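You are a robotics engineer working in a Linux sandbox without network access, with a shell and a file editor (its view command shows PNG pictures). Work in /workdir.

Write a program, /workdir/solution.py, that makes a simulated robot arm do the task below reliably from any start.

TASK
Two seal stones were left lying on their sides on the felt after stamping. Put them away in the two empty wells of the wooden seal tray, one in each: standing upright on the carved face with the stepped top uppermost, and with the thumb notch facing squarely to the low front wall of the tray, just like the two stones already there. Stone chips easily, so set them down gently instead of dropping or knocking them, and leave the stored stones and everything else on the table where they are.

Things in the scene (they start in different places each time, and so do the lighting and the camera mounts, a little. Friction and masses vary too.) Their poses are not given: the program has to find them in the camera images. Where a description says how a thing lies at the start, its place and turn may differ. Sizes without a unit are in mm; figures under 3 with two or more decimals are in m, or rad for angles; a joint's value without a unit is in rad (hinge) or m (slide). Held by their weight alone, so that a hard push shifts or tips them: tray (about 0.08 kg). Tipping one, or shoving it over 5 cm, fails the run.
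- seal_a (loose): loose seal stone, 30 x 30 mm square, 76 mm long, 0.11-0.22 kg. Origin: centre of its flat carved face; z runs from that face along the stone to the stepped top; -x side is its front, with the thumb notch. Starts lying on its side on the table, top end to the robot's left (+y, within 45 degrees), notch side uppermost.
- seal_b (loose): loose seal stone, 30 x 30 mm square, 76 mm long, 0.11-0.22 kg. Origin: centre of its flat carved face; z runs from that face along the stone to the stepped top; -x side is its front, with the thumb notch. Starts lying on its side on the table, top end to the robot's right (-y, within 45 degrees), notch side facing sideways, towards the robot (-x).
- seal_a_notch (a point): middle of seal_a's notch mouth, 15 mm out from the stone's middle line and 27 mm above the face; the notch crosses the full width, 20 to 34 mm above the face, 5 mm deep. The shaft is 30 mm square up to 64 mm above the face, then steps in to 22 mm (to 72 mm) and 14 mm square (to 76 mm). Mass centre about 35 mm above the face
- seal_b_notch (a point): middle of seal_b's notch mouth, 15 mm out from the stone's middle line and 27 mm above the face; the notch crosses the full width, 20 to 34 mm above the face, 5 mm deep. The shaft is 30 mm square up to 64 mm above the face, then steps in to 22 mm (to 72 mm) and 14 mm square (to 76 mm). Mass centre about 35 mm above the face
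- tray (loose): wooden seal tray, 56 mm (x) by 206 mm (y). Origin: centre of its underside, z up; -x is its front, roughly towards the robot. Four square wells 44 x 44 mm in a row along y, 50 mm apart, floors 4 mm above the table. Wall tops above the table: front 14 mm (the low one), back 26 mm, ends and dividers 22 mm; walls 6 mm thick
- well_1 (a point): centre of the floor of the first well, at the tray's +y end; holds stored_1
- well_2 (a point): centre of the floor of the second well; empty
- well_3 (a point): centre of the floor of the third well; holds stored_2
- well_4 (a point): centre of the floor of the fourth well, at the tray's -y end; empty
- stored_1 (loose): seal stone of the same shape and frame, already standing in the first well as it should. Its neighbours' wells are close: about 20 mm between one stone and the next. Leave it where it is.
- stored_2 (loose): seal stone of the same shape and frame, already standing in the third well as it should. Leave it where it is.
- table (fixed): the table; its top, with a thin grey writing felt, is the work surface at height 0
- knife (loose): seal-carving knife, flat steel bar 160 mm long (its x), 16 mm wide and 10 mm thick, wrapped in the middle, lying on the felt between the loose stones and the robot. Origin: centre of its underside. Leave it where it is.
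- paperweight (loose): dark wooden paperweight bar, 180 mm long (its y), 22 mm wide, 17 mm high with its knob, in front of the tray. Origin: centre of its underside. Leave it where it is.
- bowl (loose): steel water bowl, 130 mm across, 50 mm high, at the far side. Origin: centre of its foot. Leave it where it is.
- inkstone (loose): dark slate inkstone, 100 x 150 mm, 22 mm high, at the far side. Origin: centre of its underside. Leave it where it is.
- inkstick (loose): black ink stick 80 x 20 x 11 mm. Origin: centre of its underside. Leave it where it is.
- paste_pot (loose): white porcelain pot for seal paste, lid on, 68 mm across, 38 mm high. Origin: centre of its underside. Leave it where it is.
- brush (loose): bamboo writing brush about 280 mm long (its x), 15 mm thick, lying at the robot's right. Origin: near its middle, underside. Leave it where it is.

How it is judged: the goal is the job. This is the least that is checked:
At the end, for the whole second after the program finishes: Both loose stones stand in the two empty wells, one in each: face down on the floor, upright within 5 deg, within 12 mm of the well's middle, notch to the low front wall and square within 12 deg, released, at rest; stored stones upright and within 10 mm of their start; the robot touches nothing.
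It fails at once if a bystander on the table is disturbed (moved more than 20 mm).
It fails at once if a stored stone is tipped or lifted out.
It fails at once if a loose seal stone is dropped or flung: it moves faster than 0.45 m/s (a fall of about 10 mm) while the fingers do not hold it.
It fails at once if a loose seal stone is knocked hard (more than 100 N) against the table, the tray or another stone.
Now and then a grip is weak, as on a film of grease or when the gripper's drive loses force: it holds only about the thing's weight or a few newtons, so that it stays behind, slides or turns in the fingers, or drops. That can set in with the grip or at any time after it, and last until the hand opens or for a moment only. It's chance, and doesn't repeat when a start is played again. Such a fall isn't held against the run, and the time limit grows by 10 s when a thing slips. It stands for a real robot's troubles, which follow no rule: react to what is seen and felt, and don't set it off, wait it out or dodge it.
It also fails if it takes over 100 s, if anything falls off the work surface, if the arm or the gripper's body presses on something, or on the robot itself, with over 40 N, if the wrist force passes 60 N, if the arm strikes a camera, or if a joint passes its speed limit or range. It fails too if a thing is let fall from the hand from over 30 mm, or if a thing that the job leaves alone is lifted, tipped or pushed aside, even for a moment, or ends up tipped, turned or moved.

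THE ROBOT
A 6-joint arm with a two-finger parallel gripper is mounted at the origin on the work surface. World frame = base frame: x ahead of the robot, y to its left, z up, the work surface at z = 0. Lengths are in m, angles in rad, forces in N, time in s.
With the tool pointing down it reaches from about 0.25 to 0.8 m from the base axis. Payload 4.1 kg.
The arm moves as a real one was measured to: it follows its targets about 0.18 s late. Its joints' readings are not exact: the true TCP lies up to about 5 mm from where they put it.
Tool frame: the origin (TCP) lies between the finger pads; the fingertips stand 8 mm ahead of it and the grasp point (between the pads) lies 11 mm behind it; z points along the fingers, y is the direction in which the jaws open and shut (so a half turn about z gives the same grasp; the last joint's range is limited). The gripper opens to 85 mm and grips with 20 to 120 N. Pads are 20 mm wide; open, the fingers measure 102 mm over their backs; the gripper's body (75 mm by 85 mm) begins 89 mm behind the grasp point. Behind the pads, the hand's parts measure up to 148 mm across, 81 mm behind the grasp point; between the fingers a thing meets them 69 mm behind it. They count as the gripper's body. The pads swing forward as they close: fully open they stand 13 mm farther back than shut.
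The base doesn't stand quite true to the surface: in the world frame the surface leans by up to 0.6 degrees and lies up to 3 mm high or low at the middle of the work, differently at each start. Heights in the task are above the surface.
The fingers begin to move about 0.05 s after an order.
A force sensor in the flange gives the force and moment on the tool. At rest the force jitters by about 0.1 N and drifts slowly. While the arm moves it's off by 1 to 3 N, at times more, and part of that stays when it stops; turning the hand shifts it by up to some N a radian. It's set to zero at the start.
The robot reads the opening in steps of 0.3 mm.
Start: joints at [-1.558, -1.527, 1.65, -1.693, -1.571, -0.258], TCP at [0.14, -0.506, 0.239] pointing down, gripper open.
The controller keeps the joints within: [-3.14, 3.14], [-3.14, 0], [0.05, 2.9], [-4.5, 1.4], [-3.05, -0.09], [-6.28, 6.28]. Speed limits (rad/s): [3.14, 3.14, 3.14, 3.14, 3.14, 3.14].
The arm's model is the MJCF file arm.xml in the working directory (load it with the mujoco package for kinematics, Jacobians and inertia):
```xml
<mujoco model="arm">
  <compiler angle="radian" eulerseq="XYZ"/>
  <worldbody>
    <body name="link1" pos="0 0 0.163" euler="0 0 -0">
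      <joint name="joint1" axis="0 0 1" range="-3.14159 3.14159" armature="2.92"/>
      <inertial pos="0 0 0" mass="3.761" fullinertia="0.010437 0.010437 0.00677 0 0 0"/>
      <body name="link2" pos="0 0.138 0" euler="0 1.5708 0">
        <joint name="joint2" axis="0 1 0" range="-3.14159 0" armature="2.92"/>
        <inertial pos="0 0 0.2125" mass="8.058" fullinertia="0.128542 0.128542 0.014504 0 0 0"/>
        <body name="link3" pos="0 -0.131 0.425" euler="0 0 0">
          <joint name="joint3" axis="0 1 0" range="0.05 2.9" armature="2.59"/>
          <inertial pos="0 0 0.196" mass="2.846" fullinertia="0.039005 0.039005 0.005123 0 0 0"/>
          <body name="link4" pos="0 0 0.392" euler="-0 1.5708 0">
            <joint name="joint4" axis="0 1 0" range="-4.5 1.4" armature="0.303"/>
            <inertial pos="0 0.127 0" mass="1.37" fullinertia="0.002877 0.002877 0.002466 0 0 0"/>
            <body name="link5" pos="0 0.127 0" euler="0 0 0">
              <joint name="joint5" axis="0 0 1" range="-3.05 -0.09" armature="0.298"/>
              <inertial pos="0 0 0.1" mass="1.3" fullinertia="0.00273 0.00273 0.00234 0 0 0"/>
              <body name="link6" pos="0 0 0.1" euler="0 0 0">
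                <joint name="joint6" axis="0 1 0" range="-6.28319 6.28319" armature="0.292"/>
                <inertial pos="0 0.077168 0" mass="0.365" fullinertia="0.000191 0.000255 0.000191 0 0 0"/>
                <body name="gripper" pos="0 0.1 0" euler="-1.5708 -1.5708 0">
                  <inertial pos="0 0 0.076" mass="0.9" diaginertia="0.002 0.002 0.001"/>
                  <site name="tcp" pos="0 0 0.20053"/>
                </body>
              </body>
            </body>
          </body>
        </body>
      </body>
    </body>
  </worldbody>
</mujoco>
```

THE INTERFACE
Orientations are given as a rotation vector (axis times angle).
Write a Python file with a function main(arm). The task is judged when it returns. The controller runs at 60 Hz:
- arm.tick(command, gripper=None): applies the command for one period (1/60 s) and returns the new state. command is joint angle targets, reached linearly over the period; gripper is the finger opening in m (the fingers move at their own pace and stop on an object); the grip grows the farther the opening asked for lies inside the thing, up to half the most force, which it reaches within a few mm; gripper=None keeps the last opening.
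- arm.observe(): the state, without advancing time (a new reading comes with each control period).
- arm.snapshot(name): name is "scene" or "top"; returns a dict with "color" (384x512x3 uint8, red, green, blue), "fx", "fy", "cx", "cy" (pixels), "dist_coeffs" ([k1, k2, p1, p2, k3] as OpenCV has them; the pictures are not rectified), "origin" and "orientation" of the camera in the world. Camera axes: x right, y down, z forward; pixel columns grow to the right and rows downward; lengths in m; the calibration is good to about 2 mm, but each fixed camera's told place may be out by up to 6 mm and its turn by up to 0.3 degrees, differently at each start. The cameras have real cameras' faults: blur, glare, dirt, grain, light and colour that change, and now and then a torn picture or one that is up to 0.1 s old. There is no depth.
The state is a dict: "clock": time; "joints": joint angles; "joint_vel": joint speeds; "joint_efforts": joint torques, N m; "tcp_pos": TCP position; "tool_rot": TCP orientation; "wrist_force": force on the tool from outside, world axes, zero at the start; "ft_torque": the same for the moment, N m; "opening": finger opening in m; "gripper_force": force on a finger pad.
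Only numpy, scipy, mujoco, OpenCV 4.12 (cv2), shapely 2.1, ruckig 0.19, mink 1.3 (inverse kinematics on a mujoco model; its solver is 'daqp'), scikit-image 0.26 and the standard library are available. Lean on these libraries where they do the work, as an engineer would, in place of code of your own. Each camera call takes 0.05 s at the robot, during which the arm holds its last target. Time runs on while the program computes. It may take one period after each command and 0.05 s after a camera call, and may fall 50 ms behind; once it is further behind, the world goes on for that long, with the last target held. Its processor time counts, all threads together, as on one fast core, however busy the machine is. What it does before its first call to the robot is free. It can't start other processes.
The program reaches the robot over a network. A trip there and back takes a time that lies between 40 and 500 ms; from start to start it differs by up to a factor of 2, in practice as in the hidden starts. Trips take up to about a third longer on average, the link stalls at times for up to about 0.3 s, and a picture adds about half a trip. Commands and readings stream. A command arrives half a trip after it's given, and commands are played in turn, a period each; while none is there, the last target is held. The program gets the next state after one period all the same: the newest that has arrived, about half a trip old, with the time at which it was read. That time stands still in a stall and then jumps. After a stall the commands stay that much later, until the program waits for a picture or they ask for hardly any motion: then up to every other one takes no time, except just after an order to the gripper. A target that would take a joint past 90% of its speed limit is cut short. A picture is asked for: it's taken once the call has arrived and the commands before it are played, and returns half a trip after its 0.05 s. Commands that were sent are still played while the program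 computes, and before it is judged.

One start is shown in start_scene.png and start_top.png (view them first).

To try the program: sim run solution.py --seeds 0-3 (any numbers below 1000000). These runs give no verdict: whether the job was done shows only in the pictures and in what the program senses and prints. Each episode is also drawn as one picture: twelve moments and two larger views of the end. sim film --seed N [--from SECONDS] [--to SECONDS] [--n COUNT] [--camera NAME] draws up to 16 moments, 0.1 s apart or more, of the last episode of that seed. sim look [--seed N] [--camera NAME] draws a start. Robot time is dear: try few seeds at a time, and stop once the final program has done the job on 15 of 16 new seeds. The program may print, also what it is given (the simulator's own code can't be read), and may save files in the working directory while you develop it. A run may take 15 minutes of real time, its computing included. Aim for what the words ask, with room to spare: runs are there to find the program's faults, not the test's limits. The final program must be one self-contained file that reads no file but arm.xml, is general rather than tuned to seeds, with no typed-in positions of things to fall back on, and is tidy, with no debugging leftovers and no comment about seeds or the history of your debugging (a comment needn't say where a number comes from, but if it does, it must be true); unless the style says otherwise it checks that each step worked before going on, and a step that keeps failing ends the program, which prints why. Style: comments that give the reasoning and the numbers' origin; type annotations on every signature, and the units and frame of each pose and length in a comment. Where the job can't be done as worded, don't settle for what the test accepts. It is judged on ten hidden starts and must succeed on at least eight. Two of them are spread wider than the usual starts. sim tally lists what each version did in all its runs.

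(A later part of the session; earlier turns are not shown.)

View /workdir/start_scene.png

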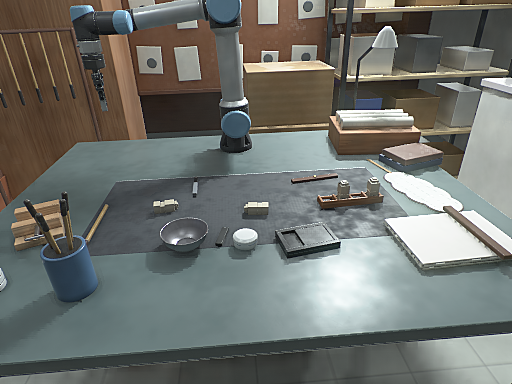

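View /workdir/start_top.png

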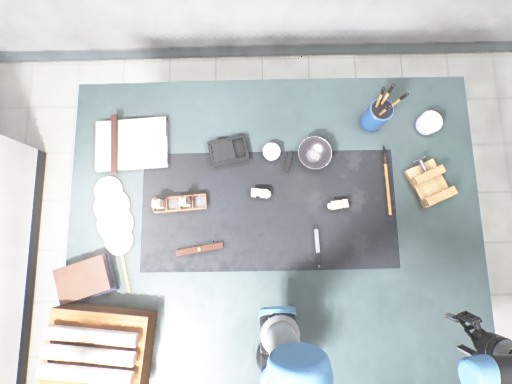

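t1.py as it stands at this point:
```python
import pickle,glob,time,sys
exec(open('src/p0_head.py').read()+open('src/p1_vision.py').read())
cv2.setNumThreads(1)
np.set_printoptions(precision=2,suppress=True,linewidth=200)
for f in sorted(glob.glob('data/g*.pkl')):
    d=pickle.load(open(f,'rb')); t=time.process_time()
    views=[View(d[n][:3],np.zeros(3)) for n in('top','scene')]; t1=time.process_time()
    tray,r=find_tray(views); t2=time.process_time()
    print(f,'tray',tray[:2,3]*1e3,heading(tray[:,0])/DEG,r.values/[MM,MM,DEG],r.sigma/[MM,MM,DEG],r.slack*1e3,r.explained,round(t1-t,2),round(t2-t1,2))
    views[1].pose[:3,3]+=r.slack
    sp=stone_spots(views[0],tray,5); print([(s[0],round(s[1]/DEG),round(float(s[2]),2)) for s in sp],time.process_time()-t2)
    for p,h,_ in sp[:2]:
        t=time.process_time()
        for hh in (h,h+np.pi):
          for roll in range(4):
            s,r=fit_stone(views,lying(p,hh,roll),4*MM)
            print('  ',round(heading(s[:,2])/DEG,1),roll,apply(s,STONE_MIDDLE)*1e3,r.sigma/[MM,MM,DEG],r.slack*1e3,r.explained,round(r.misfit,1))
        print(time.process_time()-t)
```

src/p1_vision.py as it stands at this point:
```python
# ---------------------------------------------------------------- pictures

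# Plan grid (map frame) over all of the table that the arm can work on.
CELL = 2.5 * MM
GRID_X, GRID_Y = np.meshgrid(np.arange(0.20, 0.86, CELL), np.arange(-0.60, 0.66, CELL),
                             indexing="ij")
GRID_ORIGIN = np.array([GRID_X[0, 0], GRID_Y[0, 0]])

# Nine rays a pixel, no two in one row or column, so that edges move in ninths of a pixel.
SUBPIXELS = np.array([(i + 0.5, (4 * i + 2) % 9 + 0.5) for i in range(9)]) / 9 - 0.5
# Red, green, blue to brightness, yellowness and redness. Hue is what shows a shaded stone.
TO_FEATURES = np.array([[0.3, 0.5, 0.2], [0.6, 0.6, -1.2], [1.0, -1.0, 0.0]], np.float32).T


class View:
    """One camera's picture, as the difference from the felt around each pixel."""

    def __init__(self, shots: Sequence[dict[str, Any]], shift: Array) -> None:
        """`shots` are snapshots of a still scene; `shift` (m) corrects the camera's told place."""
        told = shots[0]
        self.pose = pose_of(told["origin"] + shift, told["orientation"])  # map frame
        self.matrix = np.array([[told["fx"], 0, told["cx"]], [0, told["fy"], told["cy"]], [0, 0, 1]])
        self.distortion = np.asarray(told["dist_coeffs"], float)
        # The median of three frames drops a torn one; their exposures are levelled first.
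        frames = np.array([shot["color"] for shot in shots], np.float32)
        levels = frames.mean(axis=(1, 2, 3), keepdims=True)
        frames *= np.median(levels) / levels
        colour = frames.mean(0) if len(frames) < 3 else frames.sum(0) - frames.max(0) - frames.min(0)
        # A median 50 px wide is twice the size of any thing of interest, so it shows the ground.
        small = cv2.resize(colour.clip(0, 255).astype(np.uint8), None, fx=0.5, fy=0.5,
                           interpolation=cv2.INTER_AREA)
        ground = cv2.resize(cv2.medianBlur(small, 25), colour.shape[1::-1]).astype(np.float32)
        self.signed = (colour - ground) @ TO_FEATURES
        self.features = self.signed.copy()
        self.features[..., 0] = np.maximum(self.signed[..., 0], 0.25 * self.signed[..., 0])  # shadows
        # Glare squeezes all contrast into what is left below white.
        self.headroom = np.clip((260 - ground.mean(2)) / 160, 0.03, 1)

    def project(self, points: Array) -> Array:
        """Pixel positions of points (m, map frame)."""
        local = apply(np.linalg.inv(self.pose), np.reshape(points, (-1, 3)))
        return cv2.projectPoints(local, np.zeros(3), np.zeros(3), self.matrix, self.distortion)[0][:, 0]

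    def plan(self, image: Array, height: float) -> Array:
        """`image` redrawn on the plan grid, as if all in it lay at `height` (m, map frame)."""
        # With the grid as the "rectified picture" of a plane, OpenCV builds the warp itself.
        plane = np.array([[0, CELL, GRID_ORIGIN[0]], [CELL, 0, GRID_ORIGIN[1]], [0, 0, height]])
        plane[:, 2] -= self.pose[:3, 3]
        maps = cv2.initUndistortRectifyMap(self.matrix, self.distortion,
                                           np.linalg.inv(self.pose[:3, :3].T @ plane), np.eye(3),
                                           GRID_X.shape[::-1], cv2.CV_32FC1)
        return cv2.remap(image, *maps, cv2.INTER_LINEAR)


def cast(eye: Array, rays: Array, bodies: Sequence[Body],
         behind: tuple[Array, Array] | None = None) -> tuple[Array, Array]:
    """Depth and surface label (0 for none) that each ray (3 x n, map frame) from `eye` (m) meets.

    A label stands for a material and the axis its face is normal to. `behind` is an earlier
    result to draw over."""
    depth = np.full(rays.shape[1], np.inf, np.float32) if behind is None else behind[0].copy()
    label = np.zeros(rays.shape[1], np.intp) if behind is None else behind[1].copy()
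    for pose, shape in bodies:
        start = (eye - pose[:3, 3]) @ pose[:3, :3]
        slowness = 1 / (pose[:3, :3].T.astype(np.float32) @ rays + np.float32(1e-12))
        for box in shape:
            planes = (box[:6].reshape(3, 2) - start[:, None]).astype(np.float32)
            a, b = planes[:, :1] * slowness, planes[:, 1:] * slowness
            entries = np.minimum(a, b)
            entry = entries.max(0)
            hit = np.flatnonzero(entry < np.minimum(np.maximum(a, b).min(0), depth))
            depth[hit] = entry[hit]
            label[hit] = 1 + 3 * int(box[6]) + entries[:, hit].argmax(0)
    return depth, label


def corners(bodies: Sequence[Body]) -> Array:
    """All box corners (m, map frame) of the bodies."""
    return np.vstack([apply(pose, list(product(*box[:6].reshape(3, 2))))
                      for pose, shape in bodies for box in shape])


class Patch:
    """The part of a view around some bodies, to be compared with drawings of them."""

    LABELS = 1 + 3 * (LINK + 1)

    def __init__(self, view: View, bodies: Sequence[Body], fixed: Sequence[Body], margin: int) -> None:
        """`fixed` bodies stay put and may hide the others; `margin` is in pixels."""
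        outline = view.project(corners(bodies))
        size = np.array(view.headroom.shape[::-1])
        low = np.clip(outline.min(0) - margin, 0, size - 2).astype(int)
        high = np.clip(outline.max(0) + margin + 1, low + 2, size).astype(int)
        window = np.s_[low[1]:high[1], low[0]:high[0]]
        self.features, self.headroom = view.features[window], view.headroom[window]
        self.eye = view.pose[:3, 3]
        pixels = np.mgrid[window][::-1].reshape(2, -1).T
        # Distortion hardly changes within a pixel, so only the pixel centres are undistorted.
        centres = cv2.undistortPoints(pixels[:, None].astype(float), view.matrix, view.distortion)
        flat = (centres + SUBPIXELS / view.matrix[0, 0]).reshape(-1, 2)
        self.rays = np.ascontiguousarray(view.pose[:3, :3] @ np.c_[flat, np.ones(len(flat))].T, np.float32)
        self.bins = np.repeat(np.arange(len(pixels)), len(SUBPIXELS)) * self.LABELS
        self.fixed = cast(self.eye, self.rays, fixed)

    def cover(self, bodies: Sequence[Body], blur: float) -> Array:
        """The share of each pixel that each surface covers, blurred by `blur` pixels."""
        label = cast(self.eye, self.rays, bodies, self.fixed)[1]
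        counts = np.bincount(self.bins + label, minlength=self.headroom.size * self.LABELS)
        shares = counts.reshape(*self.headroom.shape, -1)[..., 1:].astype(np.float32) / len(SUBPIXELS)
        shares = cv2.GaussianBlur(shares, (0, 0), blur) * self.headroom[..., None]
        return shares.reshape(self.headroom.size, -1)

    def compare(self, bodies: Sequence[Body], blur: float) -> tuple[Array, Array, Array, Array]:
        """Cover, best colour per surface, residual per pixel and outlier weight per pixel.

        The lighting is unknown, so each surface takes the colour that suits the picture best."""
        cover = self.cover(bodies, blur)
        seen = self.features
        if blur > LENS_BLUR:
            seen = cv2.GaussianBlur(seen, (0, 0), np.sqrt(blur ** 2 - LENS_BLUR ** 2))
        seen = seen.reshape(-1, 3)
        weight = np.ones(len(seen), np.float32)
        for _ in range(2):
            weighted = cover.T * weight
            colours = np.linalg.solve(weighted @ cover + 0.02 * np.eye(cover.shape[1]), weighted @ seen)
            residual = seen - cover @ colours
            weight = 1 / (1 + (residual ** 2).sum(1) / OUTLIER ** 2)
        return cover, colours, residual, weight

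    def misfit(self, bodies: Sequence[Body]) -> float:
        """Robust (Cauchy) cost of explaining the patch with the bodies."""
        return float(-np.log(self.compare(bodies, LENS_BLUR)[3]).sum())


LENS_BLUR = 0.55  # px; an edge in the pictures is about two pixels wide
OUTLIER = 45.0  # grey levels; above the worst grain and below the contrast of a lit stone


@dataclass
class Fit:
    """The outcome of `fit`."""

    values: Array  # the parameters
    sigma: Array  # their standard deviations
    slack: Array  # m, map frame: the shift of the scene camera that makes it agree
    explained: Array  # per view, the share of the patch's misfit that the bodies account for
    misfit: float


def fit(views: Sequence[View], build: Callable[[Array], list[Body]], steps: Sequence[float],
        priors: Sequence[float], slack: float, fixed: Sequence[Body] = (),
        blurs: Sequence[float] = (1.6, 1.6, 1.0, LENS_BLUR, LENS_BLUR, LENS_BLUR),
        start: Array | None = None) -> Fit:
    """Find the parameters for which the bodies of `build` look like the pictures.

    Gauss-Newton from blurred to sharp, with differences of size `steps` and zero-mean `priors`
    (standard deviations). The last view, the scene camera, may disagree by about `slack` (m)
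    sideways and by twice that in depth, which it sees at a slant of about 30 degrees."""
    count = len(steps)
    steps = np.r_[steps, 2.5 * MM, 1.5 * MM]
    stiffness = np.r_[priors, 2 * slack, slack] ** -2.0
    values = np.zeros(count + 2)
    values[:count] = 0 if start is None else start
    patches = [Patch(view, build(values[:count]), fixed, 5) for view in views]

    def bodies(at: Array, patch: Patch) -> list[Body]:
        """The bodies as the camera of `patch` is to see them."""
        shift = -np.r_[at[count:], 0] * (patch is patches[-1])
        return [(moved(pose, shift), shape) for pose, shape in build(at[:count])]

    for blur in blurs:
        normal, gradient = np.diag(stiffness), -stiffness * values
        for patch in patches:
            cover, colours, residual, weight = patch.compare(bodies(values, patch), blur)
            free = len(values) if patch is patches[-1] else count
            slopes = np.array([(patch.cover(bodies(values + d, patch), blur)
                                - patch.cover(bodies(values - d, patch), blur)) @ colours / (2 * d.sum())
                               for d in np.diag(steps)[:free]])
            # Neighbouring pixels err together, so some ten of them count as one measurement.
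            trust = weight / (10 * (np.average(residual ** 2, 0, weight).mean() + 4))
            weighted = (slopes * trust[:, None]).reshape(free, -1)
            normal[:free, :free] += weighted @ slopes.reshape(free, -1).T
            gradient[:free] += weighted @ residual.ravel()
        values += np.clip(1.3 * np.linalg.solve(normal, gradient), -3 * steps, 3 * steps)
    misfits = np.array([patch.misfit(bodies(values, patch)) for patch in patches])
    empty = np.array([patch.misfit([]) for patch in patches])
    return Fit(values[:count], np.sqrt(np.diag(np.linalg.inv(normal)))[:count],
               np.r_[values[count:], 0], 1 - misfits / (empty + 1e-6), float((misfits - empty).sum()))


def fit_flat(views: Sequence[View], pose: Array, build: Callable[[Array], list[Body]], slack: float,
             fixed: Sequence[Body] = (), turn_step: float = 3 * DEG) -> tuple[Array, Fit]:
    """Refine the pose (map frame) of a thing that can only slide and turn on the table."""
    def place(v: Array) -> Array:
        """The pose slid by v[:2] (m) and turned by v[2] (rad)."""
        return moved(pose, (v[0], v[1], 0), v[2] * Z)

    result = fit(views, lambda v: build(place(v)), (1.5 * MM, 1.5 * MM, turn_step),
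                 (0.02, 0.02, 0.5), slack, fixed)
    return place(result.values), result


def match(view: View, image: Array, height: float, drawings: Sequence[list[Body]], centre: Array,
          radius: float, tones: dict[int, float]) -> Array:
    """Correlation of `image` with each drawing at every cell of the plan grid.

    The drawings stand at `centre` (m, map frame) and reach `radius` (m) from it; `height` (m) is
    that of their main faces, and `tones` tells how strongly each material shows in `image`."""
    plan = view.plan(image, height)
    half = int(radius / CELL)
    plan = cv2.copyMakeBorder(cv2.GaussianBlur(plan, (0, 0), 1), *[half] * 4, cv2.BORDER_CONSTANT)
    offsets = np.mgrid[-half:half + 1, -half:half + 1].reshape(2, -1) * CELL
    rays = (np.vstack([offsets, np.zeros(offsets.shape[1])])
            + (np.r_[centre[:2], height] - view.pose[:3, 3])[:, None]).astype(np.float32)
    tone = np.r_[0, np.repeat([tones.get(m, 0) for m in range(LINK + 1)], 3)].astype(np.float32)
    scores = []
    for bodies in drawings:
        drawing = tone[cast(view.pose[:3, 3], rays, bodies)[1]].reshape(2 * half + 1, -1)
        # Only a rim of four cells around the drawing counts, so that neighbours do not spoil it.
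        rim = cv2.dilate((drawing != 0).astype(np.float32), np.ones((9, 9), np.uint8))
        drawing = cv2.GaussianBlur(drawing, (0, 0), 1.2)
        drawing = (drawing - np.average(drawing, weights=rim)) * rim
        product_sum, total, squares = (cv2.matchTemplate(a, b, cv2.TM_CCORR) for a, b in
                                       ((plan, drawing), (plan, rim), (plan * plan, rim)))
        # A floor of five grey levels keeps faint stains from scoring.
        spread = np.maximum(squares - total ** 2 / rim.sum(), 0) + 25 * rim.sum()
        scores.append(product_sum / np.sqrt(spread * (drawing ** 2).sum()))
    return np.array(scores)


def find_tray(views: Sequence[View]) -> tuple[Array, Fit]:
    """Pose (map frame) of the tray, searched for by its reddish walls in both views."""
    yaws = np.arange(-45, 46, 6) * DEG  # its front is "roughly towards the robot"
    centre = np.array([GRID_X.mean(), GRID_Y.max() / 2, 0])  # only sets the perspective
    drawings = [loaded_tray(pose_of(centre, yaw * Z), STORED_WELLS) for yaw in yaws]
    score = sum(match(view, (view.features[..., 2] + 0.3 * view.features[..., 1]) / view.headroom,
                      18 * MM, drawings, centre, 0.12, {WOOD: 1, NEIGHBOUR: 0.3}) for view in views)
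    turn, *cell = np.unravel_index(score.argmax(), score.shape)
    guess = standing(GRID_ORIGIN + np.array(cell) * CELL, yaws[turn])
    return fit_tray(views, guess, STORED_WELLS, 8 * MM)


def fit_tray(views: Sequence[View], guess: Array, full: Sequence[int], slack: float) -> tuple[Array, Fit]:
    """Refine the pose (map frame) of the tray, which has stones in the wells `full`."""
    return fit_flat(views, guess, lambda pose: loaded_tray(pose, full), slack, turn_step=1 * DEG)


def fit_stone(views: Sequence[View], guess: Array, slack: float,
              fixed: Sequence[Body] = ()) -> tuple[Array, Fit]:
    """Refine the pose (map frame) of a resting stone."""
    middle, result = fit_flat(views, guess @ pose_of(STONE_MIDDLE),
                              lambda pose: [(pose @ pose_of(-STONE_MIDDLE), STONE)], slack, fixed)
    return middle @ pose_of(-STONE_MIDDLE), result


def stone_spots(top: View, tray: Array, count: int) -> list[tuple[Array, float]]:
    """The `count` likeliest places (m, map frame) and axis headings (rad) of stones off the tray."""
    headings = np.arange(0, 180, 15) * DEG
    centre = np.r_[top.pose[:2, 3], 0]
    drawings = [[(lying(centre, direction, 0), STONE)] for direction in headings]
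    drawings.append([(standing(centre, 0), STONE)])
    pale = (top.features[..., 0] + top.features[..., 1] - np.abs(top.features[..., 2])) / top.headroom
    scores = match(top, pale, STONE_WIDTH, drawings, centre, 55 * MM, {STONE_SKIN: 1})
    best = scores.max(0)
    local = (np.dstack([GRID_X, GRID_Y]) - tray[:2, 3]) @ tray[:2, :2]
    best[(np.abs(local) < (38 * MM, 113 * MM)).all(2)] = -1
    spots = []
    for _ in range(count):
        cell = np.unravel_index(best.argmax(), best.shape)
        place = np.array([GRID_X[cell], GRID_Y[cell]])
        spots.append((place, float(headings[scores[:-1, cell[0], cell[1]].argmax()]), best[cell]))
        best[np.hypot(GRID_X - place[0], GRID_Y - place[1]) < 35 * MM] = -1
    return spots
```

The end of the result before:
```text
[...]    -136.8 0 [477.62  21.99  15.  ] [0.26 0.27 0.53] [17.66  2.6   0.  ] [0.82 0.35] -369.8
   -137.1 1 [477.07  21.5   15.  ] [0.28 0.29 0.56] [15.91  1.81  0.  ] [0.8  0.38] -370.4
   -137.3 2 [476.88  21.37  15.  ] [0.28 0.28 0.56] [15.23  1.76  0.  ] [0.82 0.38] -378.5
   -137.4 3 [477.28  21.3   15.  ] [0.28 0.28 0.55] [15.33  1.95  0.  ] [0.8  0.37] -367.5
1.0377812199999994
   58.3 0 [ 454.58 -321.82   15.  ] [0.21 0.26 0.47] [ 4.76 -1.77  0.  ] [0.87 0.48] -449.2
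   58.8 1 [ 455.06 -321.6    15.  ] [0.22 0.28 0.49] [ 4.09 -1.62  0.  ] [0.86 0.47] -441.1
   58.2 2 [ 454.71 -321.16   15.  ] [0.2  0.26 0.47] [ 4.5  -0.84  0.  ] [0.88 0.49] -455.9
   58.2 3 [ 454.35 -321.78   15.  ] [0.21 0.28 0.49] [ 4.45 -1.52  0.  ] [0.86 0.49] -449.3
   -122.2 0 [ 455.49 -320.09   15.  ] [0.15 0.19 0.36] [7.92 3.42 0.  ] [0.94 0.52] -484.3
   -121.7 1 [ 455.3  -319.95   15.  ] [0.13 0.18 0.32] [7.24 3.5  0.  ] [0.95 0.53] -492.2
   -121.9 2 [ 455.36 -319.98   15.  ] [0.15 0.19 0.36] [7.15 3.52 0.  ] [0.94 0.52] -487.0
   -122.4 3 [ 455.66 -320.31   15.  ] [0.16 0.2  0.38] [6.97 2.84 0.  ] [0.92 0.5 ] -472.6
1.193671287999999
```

```bash
cd /workdir; python - <<'E'
import re
s=open('src/p1_vision.py').read()
s=s.replace('''    score = sum(match(view, (view.features[..., 2] + 0.3 * view.features[..., 1]) / view.headroom,
                      18 * MM, drawings, centre, 0.12, {WOOD: 1, NEIGHBOUR: 0.3}) for view in views)
''','''    top, scene = (match(view, (view.features[..., 2] + 0.3 * view.features[..., 1]) / view.headroom,
                        18 * MM, drawings, centre, 0.12, {WOOD: 1, NEIGHBOUR: 0.3}) for view in views)
    # The cameras can disagree by 20 mm along x and 10 mm along y.
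    score = top + np.array([cv2.dilate(layer, np.ones((17, 9), np.uint8)) for layer in scene])
''')
open('src/p1_vision.py','w').write(s)
E
cat > dbg.py <<'E'
def overlay(view, shot, bodies, half=(45,25), k=6, centre=None):
    c=view.project(corners(bodies)).mean(0).astype(int) if centre is None else centre
    im=cv2.copyMakeBorder(np.ascontiguousarray(shot[...,::-1]),60,60,60,60,0)[c[1]-half[1]+60:c[1]+half[1]+60,c[0]-half[0]+60:c[0]+half[0]+60]
    im=cv2.resize(im,None,fx=k,fy=k,interpolation=cv2.INTER_CUBIC); raw=im.copy()
    u=(np.mgrid[:im.shape[0],:im.shape[1]][::-1].reshape(2,-1).T+.5)/k-.5+c-half
    f=cv2.undistortPoints(u[:,None].astype(float),view.matrix,view.distortion)[:,0]
    lab=cast(view.pose[:3,3],(view.pose[:3,:3]@np.c_[f,np.ones(len(f))].T).astype(np.float32),bodies)[1].reshape(im.shape[:2])
    e=(lab!=np.roll(lab,1,0))|(lab!=np.roll(lab,1,1)); im[e]=(0,255,0)
    return im
E
cat > t2.py <<'E'
import pickle,glob,time,sys
exec(open('src/p0_head.py').read()+open('src/p1_vision.py').read()+open('dbg.py').read())
cv2.setNumThreads(1)
np.set_printoptions(precision=2,suppress=True,linewidth=200)
rows=[]
for f in sorted(glob.glob('data/g*.pkl')):
    d=pickle.load(open(f,'rb')); t=time.process_time()
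    views=[View(d[n][:3],np.zeros(3)) for n in('top','scene')]; t1=time.process_time()
    tray,r=find_tray(views); t2=time.process_time()
    print(f,'tray',tray[:2,3]*1e3,heading(tray[:,0])/DEG,r.values/[MM,MM,DEG],r.sigma/[MM,MM,DEG],r.slack*1e3,r.explained,round(t1-t,2),round(t2-t1,2))
    views[1].pose[:3,3]+=r.slack
    tray,r=fit_tray(views,tray,(1,3),8*MM);print(r.values/[MM,MM,DEG],r.slack*1e3)
    views[1].pose[:3,3]+=r.slack
    for n in (1,3):
        s,r=fit_stone(views,tray@WELLS[n],1.5*MM,loaded_tray(tray,[4-n]));print('  ',r.values/[MM,MM,DEG],r.slack*1e3,r.explained)
    rows.append(np.hstack([overlay(v,d[n][0]['color'],loaded_tray(tray,(1,3)),k=8) for v,n in zip(views,('top','scene'))]))
cv2.imwrite('a.png',np.vstack(rows))
E
export OMP_NUM_THREADS=1 OPENBLAS_NUM_THREADS=1; python t2.py
```

View /workdir/a.png

```text
data/g3890253.pkl tray [405.76 293.08] -14.306762699066452 [0.76 0.58 0.69] [0.13 0.17 0.11] [ 4.46 -0.41  0.  ] [0.66 0.38] 0.07 1.2
[-0.    0.03 -0.02] [0.09 0.05 0.  ]
   [ 0.91  0.84 -5.92] [1.85 0.58 0.  ] [0.6 0.2]
   [-0.03  1.32 -3.28] [-0.34  1.69  0.  ] [0.58 0.29]
data/g3898525.pkl tray [453.17 218.25] 12.850742243798924 [ 0.67 -1.75 -2.15] [0.12 0.15 0.11] [-8.96 11.73  0.  ] [0.73 0.69] 0.04 1.06
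[-0.01  0.02 -0.03] [-1.99  0.    0.  ]
   [ 0.13 -0.63 -1.59] [-1.61 -0.38  0.  ] [0.61 0.56]
   [ 1.  -1.8  0.5] [-3.05 -0.79  0.  ] [0.6  0.59]
data/g3920683.pkl tray [545.98 312.5 ] 1.91272902009476 [-1.52 -0.   -1.09] [0.13 0.15 0.11] [-8.4   0.68  0.  ] [0.81 0.51] 0.04 1.04
[-0.01 -0.01  0.01] [-0.04  0.01  0.  ]
   [-1.99  0.07 -5.96] [-0.68  0.53  0.  ] [0.73 0.33]
   [ 0.07  0.23 -0.87] [-0.99  1.1   0.  ] [0.78 0.3 ]
data/g3974622.pkl tray [564.74 232.59] -17.31935587683598 [ 2.24  0.09 -2.32] [0.14 0.18 0.12] [27.95 -2.68  0.  ] [0.71 0.28] 0.04 1.07
[0.02 0.06 0.06] [0.05 0.03 0.  ]
   [2.03 0.72 1.42] [ 1.84 -1.47  0.  ] [0.67 0.21]
   [-0.65  0.85 -1.24] [-0.45  1.07  0.  ] [0.51 0.23]
```

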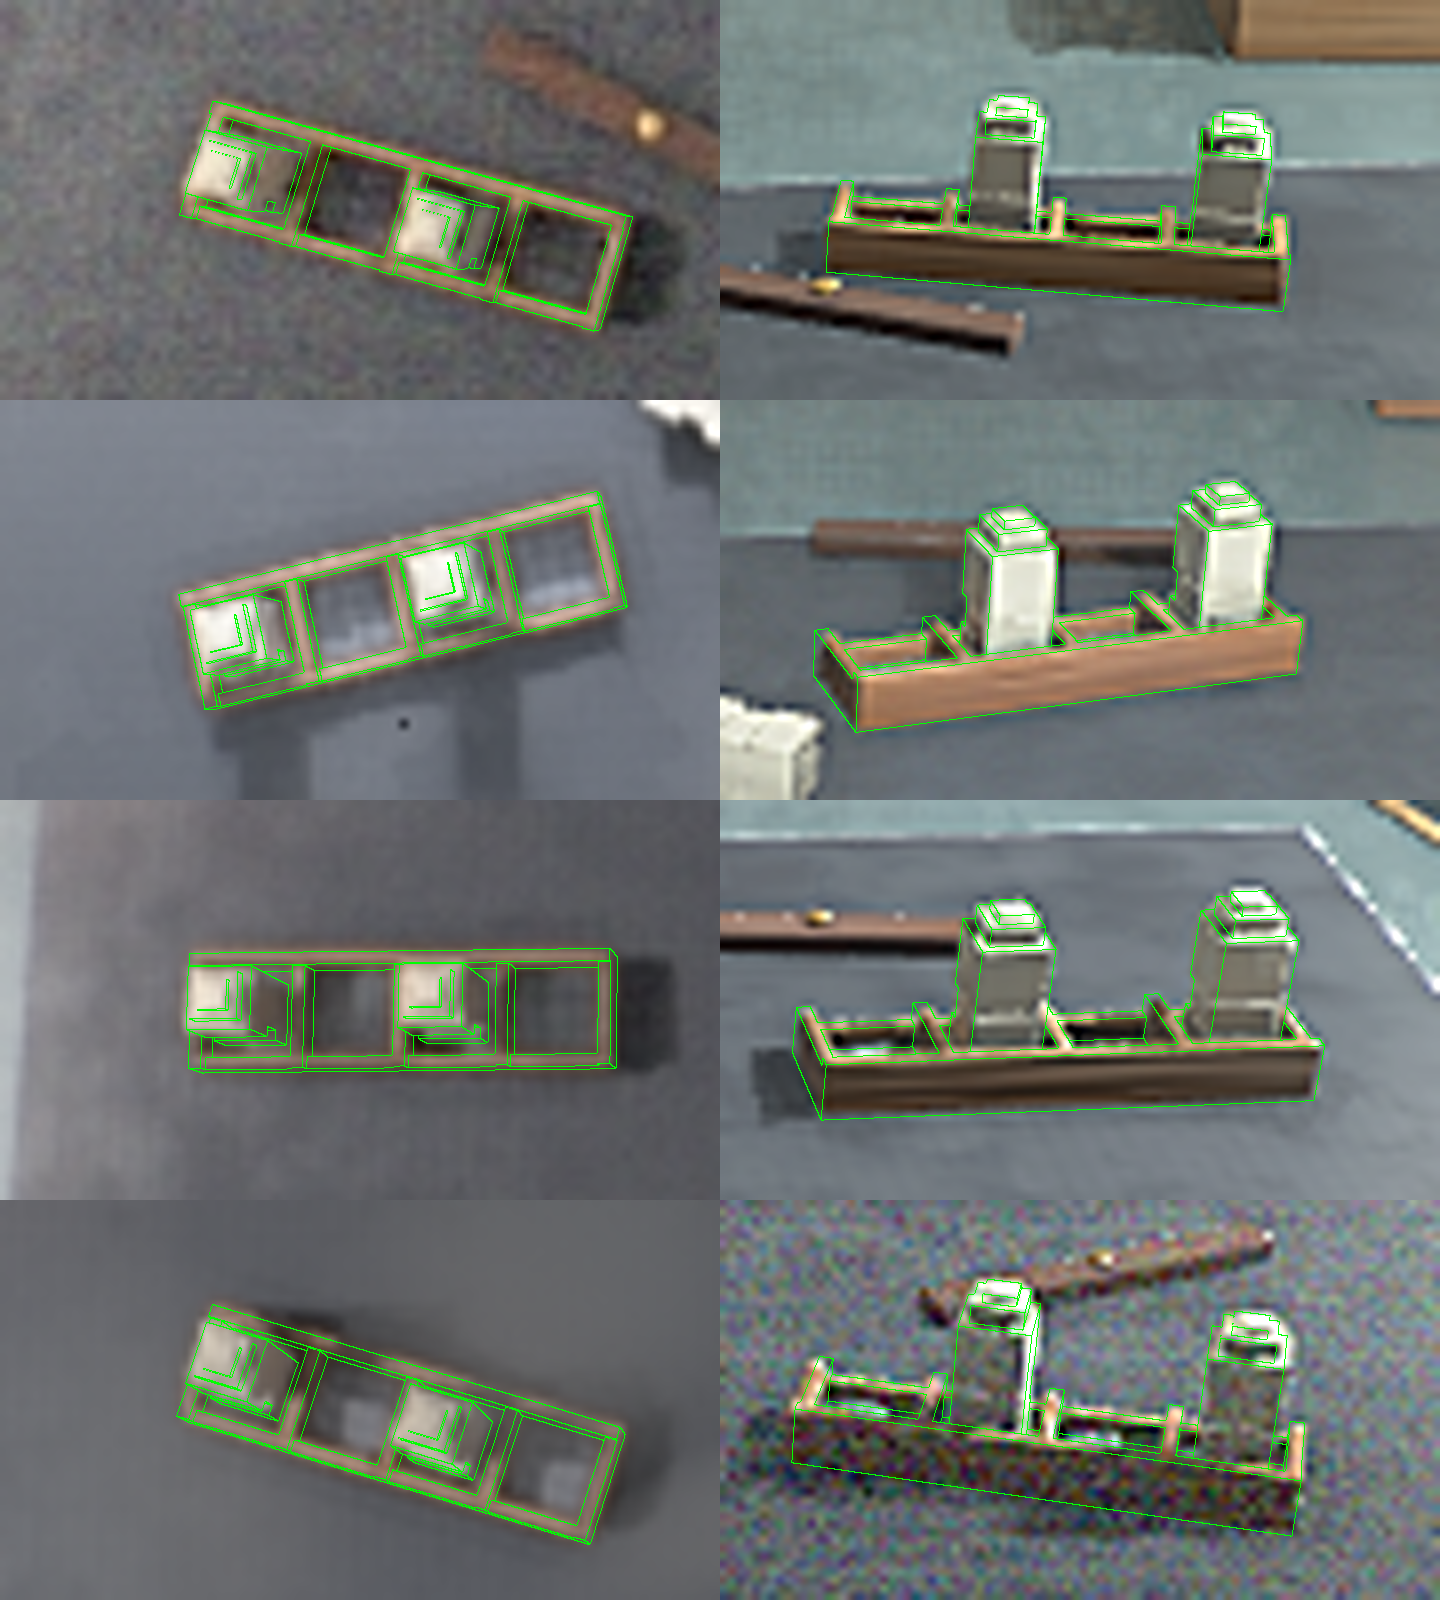

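```bash
cd /workdir; python - <<'E'
s=open('src/p1_vision.py').read()
a=s.index('def find_tray'); b=s.index('def fit_tray')
s=s[:a]+'''def peak(score: Array) -> tuple[int, Array]:
    """Layer and place (m, map frame) of the best score in a stack of plan grids."""
    layer, *cell = np.unravel_index(score.argmax(), score.shape)
    return int(layer), GRID_ORIGIN + np.array(cell) * CELL


def distance_from(place: Array) -> Array:
    """Distance (m) of every plan cell from `place` (m, map frame)."""
    return np.hypot(GRID_X - place[0], GRID_Y - place[1])


def search_tray(views: Sequence[View]) -> tuple[Array, Array]:
    """Rough pose (map frame) of the tray, found by its reddish walls in both views, and the
    shift (m) of the scene camera that makes the two agree."""
    yaws = np.arange(-45, 46, 6) * DEG  # its front is "roughly towards the robot"
    centre = np.array([GRID_X.mean(), GRID_Y.max() / 2, 0])  # only sets the perspective
    drawings = [loaded_tray(pose_of(centre, yaw * Z), STORED_WELLS) for yaw in yaws]
    top, scene = (match(view, (view.features[..., 2] + 0.3 * view.features[..., 1]) / view.headroom,
                        18 * MM, drawings, centre, 0.12, {WOOD: 1, NEIGHBOUR: 0.3}) for view in views)
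    # The cameras were seen to disagree by 28 mm along x and 12 mm along y; allow 40 and 20.
    leeway = np.ones((33, 17), np.uint8)
    turn, place = peak(top + np.array([cv2.dilate(layer, leeway) for layer in scene]))
    _, in_scene = peak(np.where(distance_from(place) < 45 * MM, scene[turn:turn + 1], -1))
    return standing(place, yaws[turn]), np.r_[place - in_scene, 0]


'''+s[b:]
a=s.index('def stone_spots')
s=s[:a]+'''def stone_spots(top: View, allowed: Array, count: int) -> list[tuple[Array, float]]:
    """The `count` likeliest places (m, map frame) and axis headings (rad) of stones, among the
    plan cells that are `allowed`."""
    headings = np.arange(0, 180, 15) * DEG
    centre = np.r_[top.pose[:2, 3], 0]
    drawings = [[(lying(centre, direction, 0), STONE)] for direction in headings]
    drawings.append([(standing(centre, 0), STONE)])
    pale = (top.features[..., 0] + top.features[..., 1] - np.abs(top.features[..., 2])) / top.headroom
    scores = np.where(allowed, match(top, pale, STONE_WIDTH, drawings, centre, 55 * MM, {STONE_SKIN: 1}), -1)
    spots = []
    for _ in range(count):
        layer, place = peak(scores)
        spots.append((place, float(headings[layer % len(headings)])))
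        scores[:, distance_from(place) < 35 * MM] = -1
    return spots


def best_of(views: Sequence[View], poses: Sequence[Array], slack: Array, fixed: Sequence[Body]) -> Array:
    """The one of several nearly equal stone poses (map frame) that looks most like the pictures.
    `slack` (m) is the scene camera's shift at that place."""
    misfits = np.zeros(len(poses))
    for view, shift in zip(views, (np.zeros(3), -slack)):
        patch = Patch(view, [(moved(poses[0], shift), STONE)], fixed, 4)
        misfits += [patch.misfit([(moved(pose, shift), STONE)]) for pose in poses]
    return poses[int(misfits.argmin())]


def identify_stone(views: Sequence[View], guesses: Sequence[Array],
                   fixed: Sequence[Body]) -> tuple[Array, Fit]:
    """Fit each guess (map frame), keep the best, and find which of its four sides has the notch."""
    pose, result = min((fit_stone(views, guess, 6 * MM, fixed) for guess in guesses),
                       key=lambda found: -found[1].explained.sum())
    rolls = [pose @ pose_of(rotvec=n * 90 * DEG * Z) for n in range(4)]
    return best_of(views, rolls, result.slack, fixed), result


def find_disc(top: View, radius: float, height: float) -> Array:
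    """Centre (m, map frame) of the round thing whose rim has `radius` (m) and is at `height` (m)."""
    plan = cv2.GaussianBlur(top.plan(top.signed[..., 0] / top.headroom, height), (0, 0), 1)
    slope = cv2.Sobel(plan, cv2.CV_32F, 0, 1) + 1j * cv2.Sobel(plan, cv2.CV_32F, 1, 0)
    # Doubling an edge's angle makes light-to-dark and dark-to-light alike. Its strength is
    # capped, so that a whole faint rim beats a piece of a strong edge.
    edges = slope ** 2 / (np.abs(slope) ** 2 + 30 ** 2)
    half = int(radius / CELL) + 4
    offsets = np.dot(np.mgrid[-half:half + 1, -half:half + 1].transpose(1, 2, 0), [1, 1j])
    ring = np.exp(2j * np.angle(offsets) - ((np.abs(offsets) - radius / CELL) / 1.5) ** 2)
    score = sum(cv2.filter2D(part(edges).astype(np.float32), -1, part(ring)) for part in (np.real, np.imag))
    return peak(np.where(WORK_AREA, score, 0)[None])[1]


def clutter_map(top: View) -> Array:
    """Plan grid that is true where the top camera sees anything but bare felt, shadows included."""
    plan = cv2.GaussianBlur(top.plan(top.signed / top.headroom[..., None], 10 * MM), (0, 0), 1.5)
    size = np.linalg.norm(plan, axis=2)
    # Most of the work area is bare, so the median measures grain and stains.
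    marked = (size > 8 + 2.5 * np.median(size[WORK_AREA])).astype(np.uint8)
    return cv2.morphologyEx(marked, cv2.MORPH_OPEN, np.ones((2, 2), np.uint8)) > 0


'''
s=s.replace('''GRID_ORIGIN = np.array([GRID_X[0, 0], GRID_Y[0, 0]])
''','''GRID_ORIGIN = np.array([GRID_X[0, 0], GRID_Y[0, 0]])
REACH = np.hypot(GRID_X, GRID_Y)
WORK_AREA = (REACH > 0.25) & (REACH < 0.88) & (np.abs(GRID_Y) < 0.55)
''').replace('np.arange(0.20, 0.86, CELL)','np.arange(0.20, 0.92, CELL)')
open('src/p1_vision.py','w').write(s)
E
cat > t3.py <<'E'
import pickle,glob,time,sys
exec(open('src/p0_head.py').read()+open('src/p1_vision.py').read()+open('dbg.py').read())
rows=[]
d=pickle.load(open('data/g3890253.pkl','rb'))
shots=[pickle.load(open(f,'rb'))['top'][:3] for f in sorted(glob.glob('data/g*.pkl'))]
shots+=[[dict(d['top'][0],color=cv2.imread(f'pics/look_{i}.png')[...,::-1])] for i in range(1,13)]
for sh in shots:
    v=View(sh,np.zeros(3)); t=time.time()
    im=v.plan(np.ascontiguousarray(sh[0]['color'][...,::-1]),.01)
    c=clutter_map(v); im[c,2]=255
    ok=WORK_AREA.copy()
    for r,h in((.065,.05),(.034,.038)):
        p=find_disc(v,r,h); ok&=distance_from(p)>r; cv2.circle(im,tuple(((p-GRID_ORIGIN)/CELL).astype(int)[::-1].tolist()),int(r/CELL),(0,255,0),1)
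    for i,(p,h) in enumerate(stone_spots(v,ok,4)):
        cv2.putText(im,str(i),tuple(((p-GRID_ORIGIN)/CELL).astype(int)[::-1].tolist()),0,.6,(255,0,0),2)
    rows.append(im)
cv2.imwrite('a.png',np.vstack([np.hstack(rows[i:i+4]) for i in range(0,16,4)]))
E
python t3.py
```

View /workdir/a.png

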